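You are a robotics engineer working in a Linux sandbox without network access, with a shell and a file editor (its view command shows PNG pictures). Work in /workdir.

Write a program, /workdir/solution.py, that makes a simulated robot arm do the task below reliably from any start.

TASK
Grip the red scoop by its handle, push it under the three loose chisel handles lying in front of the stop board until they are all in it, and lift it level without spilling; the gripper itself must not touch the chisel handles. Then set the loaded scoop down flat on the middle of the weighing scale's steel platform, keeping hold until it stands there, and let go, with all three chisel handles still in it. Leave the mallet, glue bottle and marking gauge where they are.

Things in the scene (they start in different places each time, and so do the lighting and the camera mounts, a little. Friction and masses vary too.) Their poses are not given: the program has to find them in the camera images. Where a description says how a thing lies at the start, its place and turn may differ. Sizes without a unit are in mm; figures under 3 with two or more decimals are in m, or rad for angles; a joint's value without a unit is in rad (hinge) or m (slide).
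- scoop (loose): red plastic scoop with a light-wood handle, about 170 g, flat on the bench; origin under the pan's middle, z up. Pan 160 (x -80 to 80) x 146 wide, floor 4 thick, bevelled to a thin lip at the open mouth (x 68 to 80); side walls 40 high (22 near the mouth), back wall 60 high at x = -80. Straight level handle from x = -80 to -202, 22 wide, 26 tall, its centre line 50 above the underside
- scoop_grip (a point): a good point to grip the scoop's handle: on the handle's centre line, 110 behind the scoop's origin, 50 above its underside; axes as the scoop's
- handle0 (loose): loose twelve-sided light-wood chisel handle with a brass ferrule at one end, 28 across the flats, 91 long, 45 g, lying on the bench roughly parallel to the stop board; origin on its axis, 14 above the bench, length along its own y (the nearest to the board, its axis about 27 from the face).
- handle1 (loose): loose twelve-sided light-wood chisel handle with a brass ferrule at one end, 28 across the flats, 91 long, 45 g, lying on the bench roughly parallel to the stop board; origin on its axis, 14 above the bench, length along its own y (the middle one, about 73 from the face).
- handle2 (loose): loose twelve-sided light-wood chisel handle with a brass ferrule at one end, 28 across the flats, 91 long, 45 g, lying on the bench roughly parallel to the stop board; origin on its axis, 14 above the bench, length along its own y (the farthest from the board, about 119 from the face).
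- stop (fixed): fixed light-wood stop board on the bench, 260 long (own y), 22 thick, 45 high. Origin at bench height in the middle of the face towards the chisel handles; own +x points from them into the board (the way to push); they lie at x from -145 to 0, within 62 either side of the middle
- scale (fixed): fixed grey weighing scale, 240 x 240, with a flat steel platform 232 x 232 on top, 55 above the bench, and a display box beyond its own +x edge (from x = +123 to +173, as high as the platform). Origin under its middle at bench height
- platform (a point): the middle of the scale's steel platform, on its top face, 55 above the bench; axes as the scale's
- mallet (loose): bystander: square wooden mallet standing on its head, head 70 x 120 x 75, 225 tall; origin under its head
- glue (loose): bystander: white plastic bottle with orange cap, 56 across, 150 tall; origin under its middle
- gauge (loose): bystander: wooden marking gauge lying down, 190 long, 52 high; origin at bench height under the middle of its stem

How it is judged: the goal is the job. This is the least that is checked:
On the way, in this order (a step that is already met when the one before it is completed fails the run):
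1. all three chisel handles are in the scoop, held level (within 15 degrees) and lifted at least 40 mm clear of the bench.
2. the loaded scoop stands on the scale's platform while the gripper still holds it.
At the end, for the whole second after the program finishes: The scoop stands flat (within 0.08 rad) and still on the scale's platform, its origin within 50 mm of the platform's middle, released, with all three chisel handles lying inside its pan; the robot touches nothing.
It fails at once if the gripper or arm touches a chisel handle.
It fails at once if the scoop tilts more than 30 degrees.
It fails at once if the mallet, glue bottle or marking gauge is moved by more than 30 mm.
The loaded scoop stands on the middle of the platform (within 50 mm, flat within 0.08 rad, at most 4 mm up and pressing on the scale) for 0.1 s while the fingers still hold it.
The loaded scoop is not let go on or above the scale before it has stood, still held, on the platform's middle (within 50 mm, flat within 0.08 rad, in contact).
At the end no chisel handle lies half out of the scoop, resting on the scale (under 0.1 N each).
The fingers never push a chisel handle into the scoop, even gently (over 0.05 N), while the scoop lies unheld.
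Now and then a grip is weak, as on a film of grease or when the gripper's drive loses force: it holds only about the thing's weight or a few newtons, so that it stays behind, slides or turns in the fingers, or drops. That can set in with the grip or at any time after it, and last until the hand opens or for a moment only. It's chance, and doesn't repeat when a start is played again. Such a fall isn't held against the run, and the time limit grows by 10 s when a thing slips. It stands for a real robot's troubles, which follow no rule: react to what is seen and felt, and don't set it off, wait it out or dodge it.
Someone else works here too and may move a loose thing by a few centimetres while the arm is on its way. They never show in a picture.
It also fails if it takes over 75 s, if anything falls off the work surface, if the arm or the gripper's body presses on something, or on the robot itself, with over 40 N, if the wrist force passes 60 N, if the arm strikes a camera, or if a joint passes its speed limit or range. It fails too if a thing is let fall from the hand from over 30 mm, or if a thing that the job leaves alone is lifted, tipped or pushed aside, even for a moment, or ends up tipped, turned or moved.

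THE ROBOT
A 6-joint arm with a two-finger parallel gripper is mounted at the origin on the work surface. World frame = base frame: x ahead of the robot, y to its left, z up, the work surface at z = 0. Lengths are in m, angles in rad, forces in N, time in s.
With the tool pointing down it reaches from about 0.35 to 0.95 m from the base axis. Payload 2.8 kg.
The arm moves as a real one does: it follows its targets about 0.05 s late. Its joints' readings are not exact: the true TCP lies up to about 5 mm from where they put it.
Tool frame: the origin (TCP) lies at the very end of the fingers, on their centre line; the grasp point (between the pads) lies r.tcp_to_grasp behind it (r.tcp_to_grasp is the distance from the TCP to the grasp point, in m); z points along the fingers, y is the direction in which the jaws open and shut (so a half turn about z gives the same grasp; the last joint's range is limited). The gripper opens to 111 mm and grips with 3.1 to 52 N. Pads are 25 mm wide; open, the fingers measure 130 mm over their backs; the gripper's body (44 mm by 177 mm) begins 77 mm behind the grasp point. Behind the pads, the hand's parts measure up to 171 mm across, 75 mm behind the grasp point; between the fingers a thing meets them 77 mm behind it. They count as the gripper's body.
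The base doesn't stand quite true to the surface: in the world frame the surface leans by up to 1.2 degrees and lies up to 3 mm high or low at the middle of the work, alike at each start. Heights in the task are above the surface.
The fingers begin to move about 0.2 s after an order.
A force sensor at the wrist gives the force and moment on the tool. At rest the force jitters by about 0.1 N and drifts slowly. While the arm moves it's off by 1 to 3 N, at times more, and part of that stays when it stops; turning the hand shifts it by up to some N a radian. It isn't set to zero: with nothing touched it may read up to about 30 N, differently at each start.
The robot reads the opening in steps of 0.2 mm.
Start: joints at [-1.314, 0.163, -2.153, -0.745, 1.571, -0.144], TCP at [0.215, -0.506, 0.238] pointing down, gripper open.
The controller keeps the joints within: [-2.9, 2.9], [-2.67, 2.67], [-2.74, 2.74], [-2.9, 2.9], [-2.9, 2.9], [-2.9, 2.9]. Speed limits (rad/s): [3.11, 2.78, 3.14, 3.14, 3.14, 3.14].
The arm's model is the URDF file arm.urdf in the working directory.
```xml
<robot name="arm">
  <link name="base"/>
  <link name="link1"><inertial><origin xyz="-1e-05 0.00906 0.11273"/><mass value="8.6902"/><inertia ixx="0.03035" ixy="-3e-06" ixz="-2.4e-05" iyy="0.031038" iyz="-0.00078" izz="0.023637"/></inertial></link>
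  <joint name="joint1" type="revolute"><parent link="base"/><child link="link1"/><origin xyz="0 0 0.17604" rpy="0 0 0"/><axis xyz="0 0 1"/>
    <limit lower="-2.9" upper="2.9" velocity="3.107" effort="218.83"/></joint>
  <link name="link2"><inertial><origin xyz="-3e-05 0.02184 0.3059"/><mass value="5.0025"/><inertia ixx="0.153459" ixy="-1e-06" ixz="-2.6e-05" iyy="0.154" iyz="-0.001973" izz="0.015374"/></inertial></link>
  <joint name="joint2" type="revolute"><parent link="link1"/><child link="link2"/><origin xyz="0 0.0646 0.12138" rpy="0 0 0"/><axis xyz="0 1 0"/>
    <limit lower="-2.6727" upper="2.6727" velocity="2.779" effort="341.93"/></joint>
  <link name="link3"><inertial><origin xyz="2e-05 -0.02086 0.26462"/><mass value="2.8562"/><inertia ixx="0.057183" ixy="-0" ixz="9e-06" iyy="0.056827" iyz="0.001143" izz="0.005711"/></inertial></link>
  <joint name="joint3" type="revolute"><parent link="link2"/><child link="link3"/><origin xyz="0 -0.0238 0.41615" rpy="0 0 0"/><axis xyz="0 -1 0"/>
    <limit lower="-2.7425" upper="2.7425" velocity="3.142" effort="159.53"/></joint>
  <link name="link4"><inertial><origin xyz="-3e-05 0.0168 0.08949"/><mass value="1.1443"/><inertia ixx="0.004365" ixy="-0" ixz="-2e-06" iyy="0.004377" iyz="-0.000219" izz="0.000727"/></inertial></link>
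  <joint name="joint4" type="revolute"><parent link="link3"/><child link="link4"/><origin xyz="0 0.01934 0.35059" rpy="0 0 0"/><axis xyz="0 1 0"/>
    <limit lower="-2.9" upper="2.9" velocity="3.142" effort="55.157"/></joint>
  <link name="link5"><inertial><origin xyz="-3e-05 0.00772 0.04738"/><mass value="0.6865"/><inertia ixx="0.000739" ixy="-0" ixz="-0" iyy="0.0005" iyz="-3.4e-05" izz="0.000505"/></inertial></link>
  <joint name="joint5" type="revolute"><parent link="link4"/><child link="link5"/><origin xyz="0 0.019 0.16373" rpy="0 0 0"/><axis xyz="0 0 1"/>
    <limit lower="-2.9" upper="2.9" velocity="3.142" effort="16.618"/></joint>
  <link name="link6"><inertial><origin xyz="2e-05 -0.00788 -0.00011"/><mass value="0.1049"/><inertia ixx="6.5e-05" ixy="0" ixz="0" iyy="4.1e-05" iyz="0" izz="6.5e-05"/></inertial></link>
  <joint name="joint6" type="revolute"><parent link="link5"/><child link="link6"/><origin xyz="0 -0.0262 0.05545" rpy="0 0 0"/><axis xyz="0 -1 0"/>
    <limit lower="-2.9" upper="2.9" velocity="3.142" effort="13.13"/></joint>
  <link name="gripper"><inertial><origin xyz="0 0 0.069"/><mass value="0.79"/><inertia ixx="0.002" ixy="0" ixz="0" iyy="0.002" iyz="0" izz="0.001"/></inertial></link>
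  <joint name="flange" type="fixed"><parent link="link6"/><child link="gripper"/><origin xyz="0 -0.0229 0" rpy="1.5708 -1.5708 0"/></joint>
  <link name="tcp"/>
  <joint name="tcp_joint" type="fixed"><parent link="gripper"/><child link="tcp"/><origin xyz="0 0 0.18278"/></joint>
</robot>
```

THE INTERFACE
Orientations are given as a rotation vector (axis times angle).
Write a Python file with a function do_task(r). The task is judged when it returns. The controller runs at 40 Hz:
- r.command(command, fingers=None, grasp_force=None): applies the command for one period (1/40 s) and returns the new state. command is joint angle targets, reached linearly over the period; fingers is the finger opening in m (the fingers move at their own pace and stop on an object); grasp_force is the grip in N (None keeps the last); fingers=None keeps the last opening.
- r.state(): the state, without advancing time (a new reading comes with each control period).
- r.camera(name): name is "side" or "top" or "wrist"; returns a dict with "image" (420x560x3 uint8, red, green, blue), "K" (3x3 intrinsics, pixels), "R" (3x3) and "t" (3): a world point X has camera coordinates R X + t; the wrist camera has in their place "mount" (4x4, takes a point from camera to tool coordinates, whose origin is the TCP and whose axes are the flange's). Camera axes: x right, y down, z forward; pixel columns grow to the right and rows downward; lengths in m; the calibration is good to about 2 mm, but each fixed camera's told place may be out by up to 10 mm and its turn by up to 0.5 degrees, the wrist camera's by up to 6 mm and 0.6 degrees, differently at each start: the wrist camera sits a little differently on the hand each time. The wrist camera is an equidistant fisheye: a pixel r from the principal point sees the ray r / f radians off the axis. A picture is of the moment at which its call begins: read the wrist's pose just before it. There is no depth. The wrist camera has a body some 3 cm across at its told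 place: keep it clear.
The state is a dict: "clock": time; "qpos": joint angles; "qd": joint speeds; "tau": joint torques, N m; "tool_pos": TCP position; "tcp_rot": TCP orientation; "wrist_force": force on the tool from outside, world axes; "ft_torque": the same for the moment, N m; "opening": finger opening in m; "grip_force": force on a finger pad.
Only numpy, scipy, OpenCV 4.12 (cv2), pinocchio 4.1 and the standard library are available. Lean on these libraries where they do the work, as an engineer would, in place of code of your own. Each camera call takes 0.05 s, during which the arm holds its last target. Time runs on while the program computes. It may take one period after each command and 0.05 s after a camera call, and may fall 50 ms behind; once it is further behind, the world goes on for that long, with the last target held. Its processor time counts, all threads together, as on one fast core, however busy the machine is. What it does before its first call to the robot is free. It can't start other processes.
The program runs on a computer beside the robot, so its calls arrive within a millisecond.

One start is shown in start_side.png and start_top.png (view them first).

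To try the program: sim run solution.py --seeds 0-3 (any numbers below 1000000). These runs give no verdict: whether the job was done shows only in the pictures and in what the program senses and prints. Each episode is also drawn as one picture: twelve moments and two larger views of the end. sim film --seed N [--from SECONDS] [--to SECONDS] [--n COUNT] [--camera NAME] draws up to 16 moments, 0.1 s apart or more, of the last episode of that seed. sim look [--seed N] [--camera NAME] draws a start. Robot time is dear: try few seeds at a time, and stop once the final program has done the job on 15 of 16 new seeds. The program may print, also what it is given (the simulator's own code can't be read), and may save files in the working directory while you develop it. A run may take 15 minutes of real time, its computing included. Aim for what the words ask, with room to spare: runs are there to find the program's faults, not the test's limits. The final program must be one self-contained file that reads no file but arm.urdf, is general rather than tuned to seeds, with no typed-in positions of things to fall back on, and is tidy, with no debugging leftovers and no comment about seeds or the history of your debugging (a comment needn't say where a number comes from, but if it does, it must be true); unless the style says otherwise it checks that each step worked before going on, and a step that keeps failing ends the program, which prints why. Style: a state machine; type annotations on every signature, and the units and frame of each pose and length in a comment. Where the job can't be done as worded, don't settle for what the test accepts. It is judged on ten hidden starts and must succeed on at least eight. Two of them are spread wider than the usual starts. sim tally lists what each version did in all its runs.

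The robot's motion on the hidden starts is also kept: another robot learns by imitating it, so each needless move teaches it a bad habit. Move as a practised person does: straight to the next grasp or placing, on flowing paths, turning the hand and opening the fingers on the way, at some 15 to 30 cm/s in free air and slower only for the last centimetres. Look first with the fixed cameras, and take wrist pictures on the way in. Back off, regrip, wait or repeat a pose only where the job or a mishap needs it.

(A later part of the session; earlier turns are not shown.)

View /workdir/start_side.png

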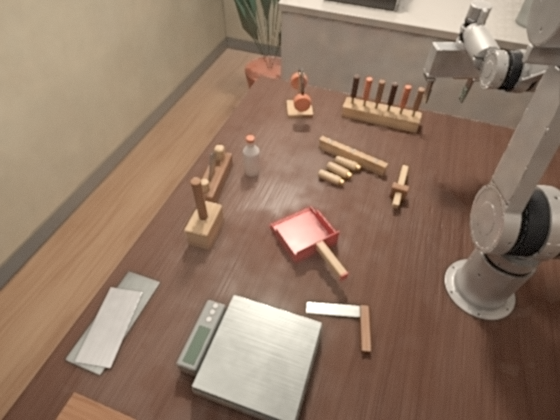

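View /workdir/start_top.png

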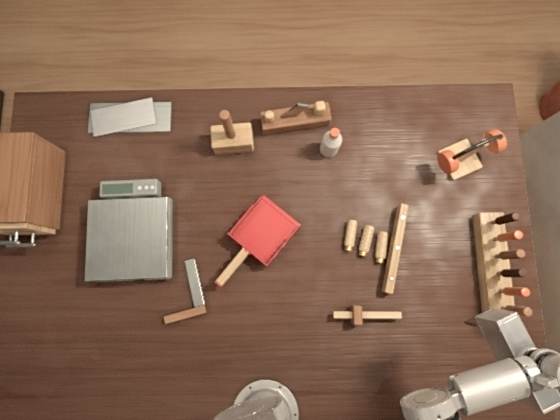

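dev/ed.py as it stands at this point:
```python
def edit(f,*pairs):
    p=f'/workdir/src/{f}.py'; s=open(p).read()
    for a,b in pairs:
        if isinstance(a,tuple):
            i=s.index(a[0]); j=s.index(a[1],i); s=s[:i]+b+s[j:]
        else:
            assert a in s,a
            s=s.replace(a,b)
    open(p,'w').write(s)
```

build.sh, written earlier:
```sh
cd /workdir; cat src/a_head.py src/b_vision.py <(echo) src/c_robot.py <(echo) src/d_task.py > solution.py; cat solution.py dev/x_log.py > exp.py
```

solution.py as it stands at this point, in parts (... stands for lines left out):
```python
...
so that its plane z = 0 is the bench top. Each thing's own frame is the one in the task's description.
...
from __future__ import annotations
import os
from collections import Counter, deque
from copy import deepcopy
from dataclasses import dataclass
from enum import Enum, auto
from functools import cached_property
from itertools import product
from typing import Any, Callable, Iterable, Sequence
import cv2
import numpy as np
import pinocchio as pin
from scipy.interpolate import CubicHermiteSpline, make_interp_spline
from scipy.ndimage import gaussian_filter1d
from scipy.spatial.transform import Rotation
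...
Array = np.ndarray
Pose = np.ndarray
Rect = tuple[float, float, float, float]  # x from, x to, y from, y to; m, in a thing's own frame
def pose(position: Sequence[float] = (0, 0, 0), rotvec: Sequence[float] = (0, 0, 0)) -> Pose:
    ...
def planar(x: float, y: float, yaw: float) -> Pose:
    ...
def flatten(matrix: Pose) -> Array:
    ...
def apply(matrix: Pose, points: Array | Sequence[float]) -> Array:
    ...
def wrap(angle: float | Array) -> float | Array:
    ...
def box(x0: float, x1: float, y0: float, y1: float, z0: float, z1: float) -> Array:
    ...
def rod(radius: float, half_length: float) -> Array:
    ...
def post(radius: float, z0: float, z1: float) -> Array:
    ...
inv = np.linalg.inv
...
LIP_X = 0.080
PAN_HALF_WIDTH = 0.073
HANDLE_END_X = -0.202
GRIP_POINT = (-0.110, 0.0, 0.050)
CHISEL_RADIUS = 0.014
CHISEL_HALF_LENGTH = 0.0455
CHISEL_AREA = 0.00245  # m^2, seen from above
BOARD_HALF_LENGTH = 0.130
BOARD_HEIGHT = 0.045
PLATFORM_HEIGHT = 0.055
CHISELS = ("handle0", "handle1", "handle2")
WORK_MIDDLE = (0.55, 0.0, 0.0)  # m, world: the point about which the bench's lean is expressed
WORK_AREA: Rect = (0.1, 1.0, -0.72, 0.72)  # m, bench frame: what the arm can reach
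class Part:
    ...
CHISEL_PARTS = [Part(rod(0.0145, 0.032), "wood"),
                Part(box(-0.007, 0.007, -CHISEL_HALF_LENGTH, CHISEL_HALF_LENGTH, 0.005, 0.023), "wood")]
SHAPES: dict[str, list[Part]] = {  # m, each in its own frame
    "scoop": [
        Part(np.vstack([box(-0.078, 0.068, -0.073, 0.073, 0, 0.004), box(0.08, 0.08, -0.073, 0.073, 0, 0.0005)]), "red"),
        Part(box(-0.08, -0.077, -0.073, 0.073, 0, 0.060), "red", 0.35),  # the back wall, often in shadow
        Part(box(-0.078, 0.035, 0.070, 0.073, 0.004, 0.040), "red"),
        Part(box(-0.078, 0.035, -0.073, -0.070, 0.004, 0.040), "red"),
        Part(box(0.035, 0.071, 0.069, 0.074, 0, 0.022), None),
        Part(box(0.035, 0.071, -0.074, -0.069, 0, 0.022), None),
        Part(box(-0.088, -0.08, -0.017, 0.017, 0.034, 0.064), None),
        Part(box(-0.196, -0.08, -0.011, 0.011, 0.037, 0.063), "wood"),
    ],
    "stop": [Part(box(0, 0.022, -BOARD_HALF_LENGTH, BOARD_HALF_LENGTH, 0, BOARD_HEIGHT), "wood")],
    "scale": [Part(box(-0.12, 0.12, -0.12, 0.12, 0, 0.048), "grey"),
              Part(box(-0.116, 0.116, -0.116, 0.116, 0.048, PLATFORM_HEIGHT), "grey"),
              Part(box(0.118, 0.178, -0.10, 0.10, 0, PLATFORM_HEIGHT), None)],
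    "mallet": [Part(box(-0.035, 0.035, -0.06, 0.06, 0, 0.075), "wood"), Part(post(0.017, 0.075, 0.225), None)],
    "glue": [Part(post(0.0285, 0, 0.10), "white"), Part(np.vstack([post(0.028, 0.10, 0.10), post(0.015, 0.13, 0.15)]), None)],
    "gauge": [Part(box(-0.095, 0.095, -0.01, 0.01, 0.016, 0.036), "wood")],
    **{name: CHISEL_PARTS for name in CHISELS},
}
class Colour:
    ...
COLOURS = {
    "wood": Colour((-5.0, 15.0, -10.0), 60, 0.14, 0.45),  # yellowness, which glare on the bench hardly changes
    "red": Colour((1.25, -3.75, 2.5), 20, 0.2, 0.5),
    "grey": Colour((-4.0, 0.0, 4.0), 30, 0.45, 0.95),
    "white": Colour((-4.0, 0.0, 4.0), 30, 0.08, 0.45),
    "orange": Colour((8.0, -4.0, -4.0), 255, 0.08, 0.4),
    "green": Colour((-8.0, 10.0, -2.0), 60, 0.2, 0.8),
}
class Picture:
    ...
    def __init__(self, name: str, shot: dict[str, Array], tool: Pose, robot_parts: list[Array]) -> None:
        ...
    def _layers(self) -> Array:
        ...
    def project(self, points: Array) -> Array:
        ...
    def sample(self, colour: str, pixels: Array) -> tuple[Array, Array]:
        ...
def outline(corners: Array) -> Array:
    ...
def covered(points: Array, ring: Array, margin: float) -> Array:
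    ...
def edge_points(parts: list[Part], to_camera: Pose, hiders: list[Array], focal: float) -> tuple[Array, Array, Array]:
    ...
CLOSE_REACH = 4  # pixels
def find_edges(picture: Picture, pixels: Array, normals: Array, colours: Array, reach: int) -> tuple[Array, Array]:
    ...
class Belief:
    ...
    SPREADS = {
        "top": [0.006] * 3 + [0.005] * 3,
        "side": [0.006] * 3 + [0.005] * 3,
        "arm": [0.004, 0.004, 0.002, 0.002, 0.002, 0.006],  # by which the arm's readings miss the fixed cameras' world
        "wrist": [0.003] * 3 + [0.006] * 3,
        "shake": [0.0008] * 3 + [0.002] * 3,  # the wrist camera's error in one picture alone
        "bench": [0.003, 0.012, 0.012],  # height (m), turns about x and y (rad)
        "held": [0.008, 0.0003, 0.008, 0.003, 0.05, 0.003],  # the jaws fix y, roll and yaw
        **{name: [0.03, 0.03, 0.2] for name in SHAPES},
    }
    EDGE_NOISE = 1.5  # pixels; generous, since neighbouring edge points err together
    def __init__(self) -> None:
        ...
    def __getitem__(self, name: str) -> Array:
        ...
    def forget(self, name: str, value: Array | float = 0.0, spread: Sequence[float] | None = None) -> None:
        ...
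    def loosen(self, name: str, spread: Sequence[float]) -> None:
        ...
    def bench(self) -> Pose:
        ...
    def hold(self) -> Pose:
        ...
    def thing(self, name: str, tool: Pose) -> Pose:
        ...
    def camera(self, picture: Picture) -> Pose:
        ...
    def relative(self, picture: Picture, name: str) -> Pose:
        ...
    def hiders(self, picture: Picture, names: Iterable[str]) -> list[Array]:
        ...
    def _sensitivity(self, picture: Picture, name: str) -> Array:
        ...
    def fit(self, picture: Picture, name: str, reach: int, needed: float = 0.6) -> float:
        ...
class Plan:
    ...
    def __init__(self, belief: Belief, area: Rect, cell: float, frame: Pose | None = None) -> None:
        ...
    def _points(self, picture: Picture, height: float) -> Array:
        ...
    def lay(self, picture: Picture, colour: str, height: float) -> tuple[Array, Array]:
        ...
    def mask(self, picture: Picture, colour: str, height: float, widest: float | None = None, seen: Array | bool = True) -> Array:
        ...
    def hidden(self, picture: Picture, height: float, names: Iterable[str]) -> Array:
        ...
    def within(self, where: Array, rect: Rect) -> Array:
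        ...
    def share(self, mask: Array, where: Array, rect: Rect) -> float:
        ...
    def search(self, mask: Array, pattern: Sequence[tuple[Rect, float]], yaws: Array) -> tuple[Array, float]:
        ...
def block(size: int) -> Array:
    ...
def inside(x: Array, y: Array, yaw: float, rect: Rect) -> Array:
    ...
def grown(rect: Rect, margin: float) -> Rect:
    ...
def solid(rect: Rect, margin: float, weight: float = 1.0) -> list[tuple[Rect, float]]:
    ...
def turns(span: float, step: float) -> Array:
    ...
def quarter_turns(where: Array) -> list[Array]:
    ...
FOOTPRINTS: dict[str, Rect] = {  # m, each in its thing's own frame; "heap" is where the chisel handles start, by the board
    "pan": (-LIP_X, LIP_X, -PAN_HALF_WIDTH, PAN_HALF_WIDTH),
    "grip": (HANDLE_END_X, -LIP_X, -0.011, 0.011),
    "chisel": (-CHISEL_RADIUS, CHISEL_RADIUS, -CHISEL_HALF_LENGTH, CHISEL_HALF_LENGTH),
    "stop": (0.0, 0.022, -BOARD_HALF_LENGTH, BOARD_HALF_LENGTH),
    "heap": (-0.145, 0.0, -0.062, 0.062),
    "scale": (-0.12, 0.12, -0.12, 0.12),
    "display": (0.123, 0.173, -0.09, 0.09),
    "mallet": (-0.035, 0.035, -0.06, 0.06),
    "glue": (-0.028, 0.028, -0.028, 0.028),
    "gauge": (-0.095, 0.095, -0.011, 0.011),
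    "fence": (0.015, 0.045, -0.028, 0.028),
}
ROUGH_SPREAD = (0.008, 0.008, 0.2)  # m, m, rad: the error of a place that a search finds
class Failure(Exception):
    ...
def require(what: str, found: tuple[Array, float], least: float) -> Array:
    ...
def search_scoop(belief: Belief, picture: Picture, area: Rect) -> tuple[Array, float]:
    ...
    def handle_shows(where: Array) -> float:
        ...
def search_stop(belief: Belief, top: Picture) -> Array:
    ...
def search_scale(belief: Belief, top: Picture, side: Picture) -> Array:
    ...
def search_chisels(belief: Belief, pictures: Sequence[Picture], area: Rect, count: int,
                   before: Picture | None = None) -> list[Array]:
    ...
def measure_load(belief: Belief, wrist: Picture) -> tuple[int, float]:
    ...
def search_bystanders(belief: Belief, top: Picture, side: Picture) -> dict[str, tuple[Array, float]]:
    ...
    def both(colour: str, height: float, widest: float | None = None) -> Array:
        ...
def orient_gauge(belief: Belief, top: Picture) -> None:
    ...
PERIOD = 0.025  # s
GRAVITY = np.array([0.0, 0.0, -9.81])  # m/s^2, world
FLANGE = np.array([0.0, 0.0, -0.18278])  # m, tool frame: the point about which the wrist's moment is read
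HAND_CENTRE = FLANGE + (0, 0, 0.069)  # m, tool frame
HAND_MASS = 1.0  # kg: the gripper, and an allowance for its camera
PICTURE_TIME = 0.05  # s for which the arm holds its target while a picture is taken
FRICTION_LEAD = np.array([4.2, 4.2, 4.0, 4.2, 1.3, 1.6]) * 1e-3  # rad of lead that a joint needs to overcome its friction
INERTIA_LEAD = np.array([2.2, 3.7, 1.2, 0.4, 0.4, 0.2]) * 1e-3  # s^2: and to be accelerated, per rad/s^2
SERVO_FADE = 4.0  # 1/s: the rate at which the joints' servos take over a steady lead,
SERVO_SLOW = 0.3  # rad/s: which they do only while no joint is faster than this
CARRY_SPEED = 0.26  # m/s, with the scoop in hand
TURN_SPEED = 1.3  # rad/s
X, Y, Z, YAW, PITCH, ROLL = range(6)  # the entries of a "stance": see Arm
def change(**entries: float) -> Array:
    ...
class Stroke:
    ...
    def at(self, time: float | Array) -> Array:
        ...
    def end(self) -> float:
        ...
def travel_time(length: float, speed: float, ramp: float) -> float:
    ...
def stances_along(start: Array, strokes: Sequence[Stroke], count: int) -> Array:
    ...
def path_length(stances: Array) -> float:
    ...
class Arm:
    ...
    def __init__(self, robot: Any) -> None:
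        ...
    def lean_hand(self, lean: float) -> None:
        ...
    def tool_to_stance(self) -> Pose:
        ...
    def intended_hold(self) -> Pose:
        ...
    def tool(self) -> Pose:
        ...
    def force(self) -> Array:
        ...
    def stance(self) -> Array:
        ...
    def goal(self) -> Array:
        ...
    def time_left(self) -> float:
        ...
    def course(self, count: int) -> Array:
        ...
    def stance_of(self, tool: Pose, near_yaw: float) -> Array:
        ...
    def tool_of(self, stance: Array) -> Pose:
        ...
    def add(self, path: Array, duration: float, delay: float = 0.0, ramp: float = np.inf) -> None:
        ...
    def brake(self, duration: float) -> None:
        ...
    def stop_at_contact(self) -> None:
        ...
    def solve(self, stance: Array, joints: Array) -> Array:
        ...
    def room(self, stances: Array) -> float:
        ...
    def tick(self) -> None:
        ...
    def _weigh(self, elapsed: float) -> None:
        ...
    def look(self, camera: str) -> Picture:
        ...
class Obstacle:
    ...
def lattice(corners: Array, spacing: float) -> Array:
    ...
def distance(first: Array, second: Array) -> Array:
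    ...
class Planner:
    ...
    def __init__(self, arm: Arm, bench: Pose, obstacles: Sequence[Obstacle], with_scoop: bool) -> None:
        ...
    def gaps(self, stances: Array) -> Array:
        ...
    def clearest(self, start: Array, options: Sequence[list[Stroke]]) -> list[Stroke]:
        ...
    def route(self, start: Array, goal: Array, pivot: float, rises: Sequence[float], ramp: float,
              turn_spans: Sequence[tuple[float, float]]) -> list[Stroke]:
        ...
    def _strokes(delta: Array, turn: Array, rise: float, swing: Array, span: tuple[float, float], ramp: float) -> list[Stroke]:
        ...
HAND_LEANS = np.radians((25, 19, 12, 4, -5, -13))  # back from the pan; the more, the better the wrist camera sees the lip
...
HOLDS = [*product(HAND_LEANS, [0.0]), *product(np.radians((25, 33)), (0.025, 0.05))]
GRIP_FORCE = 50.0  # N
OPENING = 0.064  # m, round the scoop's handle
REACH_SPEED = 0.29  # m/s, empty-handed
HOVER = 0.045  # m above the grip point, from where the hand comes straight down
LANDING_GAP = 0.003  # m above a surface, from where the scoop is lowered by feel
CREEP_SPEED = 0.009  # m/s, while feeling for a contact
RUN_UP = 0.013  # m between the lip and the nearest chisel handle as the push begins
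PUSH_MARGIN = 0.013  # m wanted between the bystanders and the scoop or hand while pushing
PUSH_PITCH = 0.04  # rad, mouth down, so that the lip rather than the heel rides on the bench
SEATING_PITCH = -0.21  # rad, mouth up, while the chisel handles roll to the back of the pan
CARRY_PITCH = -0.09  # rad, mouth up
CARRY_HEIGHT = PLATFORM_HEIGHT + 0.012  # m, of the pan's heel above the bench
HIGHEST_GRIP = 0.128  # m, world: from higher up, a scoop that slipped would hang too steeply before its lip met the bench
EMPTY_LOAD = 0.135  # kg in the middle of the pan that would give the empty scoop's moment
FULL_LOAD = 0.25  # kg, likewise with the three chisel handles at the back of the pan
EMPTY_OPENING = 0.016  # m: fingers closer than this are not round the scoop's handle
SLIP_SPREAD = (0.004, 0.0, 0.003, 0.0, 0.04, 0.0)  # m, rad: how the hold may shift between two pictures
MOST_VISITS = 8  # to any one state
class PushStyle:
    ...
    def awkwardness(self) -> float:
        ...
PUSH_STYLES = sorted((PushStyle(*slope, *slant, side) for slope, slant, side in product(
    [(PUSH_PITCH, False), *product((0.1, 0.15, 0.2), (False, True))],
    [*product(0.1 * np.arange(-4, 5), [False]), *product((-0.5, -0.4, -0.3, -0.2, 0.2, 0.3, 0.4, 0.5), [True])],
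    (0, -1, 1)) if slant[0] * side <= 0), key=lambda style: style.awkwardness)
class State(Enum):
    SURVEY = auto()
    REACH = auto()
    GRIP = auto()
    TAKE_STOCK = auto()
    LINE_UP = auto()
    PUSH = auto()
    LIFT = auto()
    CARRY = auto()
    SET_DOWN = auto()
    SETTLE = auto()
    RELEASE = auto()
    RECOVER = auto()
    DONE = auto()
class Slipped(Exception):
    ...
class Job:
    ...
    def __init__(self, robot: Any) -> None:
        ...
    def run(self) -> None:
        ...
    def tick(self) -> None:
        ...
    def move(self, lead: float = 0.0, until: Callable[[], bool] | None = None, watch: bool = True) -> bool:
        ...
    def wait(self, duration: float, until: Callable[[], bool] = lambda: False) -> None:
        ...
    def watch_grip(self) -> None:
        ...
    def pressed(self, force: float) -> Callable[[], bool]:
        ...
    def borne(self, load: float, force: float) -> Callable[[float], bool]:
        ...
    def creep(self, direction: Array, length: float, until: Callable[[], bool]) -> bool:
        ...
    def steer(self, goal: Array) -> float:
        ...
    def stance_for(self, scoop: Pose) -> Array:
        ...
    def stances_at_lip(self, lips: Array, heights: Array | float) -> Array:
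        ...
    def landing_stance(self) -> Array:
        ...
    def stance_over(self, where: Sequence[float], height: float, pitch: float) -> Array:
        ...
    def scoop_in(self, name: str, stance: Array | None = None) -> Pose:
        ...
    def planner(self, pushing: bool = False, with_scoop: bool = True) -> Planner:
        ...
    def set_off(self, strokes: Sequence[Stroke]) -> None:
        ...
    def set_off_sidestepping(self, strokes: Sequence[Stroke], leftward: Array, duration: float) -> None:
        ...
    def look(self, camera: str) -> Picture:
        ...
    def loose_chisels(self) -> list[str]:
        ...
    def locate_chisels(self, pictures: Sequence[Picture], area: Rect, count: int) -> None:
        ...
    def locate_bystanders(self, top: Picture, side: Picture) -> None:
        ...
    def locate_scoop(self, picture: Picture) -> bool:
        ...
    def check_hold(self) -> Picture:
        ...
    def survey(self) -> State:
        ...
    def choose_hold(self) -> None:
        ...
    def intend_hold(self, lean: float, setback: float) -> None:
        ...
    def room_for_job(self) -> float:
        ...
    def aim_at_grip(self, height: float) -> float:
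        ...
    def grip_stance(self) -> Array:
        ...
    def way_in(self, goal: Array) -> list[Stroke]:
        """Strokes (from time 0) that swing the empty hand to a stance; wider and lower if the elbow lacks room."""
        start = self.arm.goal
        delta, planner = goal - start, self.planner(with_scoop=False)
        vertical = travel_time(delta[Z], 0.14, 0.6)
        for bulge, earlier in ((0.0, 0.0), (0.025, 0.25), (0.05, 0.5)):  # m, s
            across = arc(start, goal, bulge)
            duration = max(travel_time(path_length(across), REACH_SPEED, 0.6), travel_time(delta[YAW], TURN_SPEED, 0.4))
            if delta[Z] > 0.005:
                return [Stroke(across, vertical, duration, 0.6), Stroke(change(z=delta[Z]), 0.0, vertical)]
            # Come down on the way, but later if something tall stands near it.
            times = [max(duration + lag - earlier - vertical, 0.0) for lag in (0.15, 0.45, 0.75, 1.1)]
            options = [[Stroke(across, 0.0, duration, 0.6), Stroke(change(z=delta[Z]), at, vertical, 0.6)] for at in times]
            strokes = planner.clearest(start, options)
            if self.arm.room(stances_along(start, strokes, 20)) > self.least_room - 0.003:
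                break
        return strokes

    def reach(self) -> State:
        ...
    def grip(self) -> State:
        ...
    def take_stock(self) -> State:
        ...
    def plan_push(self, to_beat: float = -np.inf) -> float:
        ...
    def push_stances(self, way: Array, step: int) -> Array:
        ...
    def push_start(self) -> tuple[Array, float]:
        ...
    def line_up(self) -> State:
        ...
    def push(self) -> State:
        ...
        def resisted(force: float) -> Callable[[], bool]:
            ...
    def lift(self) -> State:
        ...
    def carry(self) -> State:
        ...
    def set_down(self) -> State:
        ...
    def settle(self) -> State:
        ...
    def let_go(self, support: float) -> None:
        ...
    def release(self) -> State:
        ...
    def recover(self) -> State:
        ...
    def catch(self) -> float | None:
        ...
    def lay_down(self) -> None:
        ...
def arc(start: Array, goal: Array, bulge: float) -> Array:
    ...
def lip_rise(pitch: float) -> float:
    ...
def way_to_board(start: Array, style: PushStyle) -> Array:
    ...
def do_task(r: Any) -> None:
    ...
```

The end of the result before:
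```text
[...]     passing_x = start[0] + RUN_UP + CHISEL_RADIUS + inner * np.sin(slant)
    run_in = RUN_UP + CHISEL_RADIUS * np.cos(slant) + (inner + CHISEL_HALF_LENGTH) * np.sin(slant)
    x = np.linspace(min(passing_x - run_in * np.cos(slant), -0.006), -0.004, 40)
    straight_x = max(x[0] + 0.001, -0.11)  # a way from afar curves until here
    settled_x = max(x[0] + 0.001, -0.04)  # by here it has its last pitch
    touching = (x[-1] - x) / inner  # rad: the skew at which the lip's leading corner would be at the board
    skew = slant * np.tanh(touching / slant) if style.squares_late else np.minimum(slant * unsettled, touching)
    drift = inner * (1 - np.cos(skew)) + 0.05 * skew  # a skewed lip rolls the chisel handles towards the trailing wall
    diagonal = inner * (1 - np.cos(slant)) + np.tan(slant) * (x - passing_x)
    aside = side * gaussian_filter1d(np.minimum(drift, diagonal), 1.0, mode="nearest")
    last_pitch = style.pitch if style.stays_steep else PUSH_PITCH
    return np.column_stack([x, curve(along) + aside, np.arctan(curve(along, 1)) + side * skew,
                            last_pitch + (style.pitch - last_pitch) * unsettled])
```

```bash
cd /workdir && python - <<'E'
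import sys
sys.path.insert(0,'dev')
from ed import edit
edit('d_task',
('''((0.0, 0.0), (0.025, 0.25), (0.05, 0.5)):  # m, s
            across = arc(start, goal, bulge)''','''((0.0, 0.0), (0.04, 0.25), (0.08, 0.5)):  # share of the distance, s
            across = arc(start, goal, bulge * np.linalg.norm(delta[:2]))'''))
E
bash dev/build.sh; md5sum solution.py; OMP_NUM_THREADS=1 python dev/t3.py "[10,38,100]"; sim run solution.py --seeds 200-203 && sim run solution.py --seeds 204-207
```

```text
b24fe980478497b611cf50a2cf7d5b5e  solution.py
10 3 r 0.46 yaw -0.3 0.4  in6/23 grip -110 lr 0   lean 25 push p0.04-0.04 skew0.00 y2 sl25 | v0.26 T2.2 rise25 sw0 by38 oth12 room15 | v0.29 T3.0 rise0 sw0 by39 oth11 room124 | t 1.0 0.0 0.0
38 3 r 0.45 yaw -0.3 0.1  in0/23 grip -110 lr 0   lean 25 push p0.04-0.04 skew0.00 y-2 sl23 | v0.10 T1.6 rise25 sw25 by62 oth11 room11 | v0.26 T2.7 rise0 sw0 by65 oth11 room47 | t 1.2 0.1 0.0
100 3 r 0.43 yaw -0.6 0.1  in-3/25 grip -135 lr -3  late lean 33 push p0.20-0.20 skew0.40 y-15 sl-5 | v0.26 T1.9 rise60 sw0 by10 oth21 room-1 | v0.29 T3.0 rise0 sw0 by25 oth12 room98 | t 6.3 0.0 0.0
seed 200: ran (16.27 s, 0.49 s of it while the program computed)
  peaks (forces smoothed over 0.04 s; joint_speed as a share of its limit): {'wrist_N': 5.4, 'joint_speed': 0.65}
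  printed:
    Done: the scoop stands on the scale with all three chisel handles in it
seed 201: ran (18.83 s, 0.31 s of it while the program computed)
  peaks (forces smoothed over 0.04 s; joint_speed as a share of its limit): {'wrist_N': 7.62, 'joint_speed': 0.48}
  printed:
    4.5 s: the scoop slipped in LINE_UP: the fingers lost their grip
    Done: the scoop stands on the scale with all three chisel handles in it
seed 202: ran (17.19 s, 0.49 s of it while the program computed)
  peaks (forces smoothed over 0.04 s; joint_speed as a share of its limit): {'wrist_N': 11.85, 'joint_speed': 0.44}
  printed:
    Done: the scoop stands on the scale with all three chisel handles in it
seed 203: ran (17.51 s, 0.71 s of it while the program computed)
  peaks (forces smoothed over 0.04 s; joint_speed as a share of its limit): {'wrist_N': 7.23, 'joint_speed': 0.53}; upsets: ['scoop was moved 23 mm at 2.8 s']
  printed:
    Done: the scoop stands on the scale with all three chisel handles in it
seed 200 drawn, picture: /workdir/pics/film_146_200.png
seed 201 drawn, picture: /workdir/pics/film_146_201.png
seed 202 drawn, picture: /workdir/pics/film_146_202.png
seed 203 drawn, picture: /workdir/pics/film_146_203.png
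4 run
seed 204: ran (16.45 s, 0.45 s of it while the program computed)
  peaks (forces smoothed over 0.04 s; joint_speed as a share of its limit): {'wrist_N': 7.58, 'joint_speed': 0.65}
  printed:
    Done: the scoop stands on the scale with all three chisel handles in it
seed 205: ran (17.66 s, 0.48 s of it while the program computed)
  peaks (forces smoothed over 0.04 s; joint_speed as a share of its limit): {'wrist_N': 7.53, 'joint_speed': 0.58}; upsets: ['scoop was moved 21 mm at 2.6 s']
  printed:
    Done: the scoop stands on the scale with all three chisel handles in it
seed 206: ran (17.17 s, 0.54 s of it while the program computed)
  peaks (forces smoothed over 0.04 s; joint_speed as a share of its limit): {'wrist_N': 5.99, 'joint_speed': 0.62}; upsets: ['scoop was moved 22 mm at 3.1 s']
  printed:
    Done: the scoop stands on the scale with all three chisel handles in it
seed 207: ran (17.7 s, 0.57 s of it while the program computed)
  peaks (forces smoothed over 0.04 s; joint_speed as a share of its limit): {'wrist_N': 7.68, 'joint_speed': 0.54}; upsets: ['scoop was moved 16 mm at 2.7 s']
  printed:
    Done: the scoop stands on the scale with all three chisel handles in it
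seed 204 drawn, picture: /workdir/pics/film_150_204.png
seed 205 drawn, picture: /workdir/pics/film_150_205.png
seed 206 drawn, picture: /workdir/pics/film_150_206.png
seed 207 drawn, picture: /workdir/pics/film_150_207.png
4 run
```

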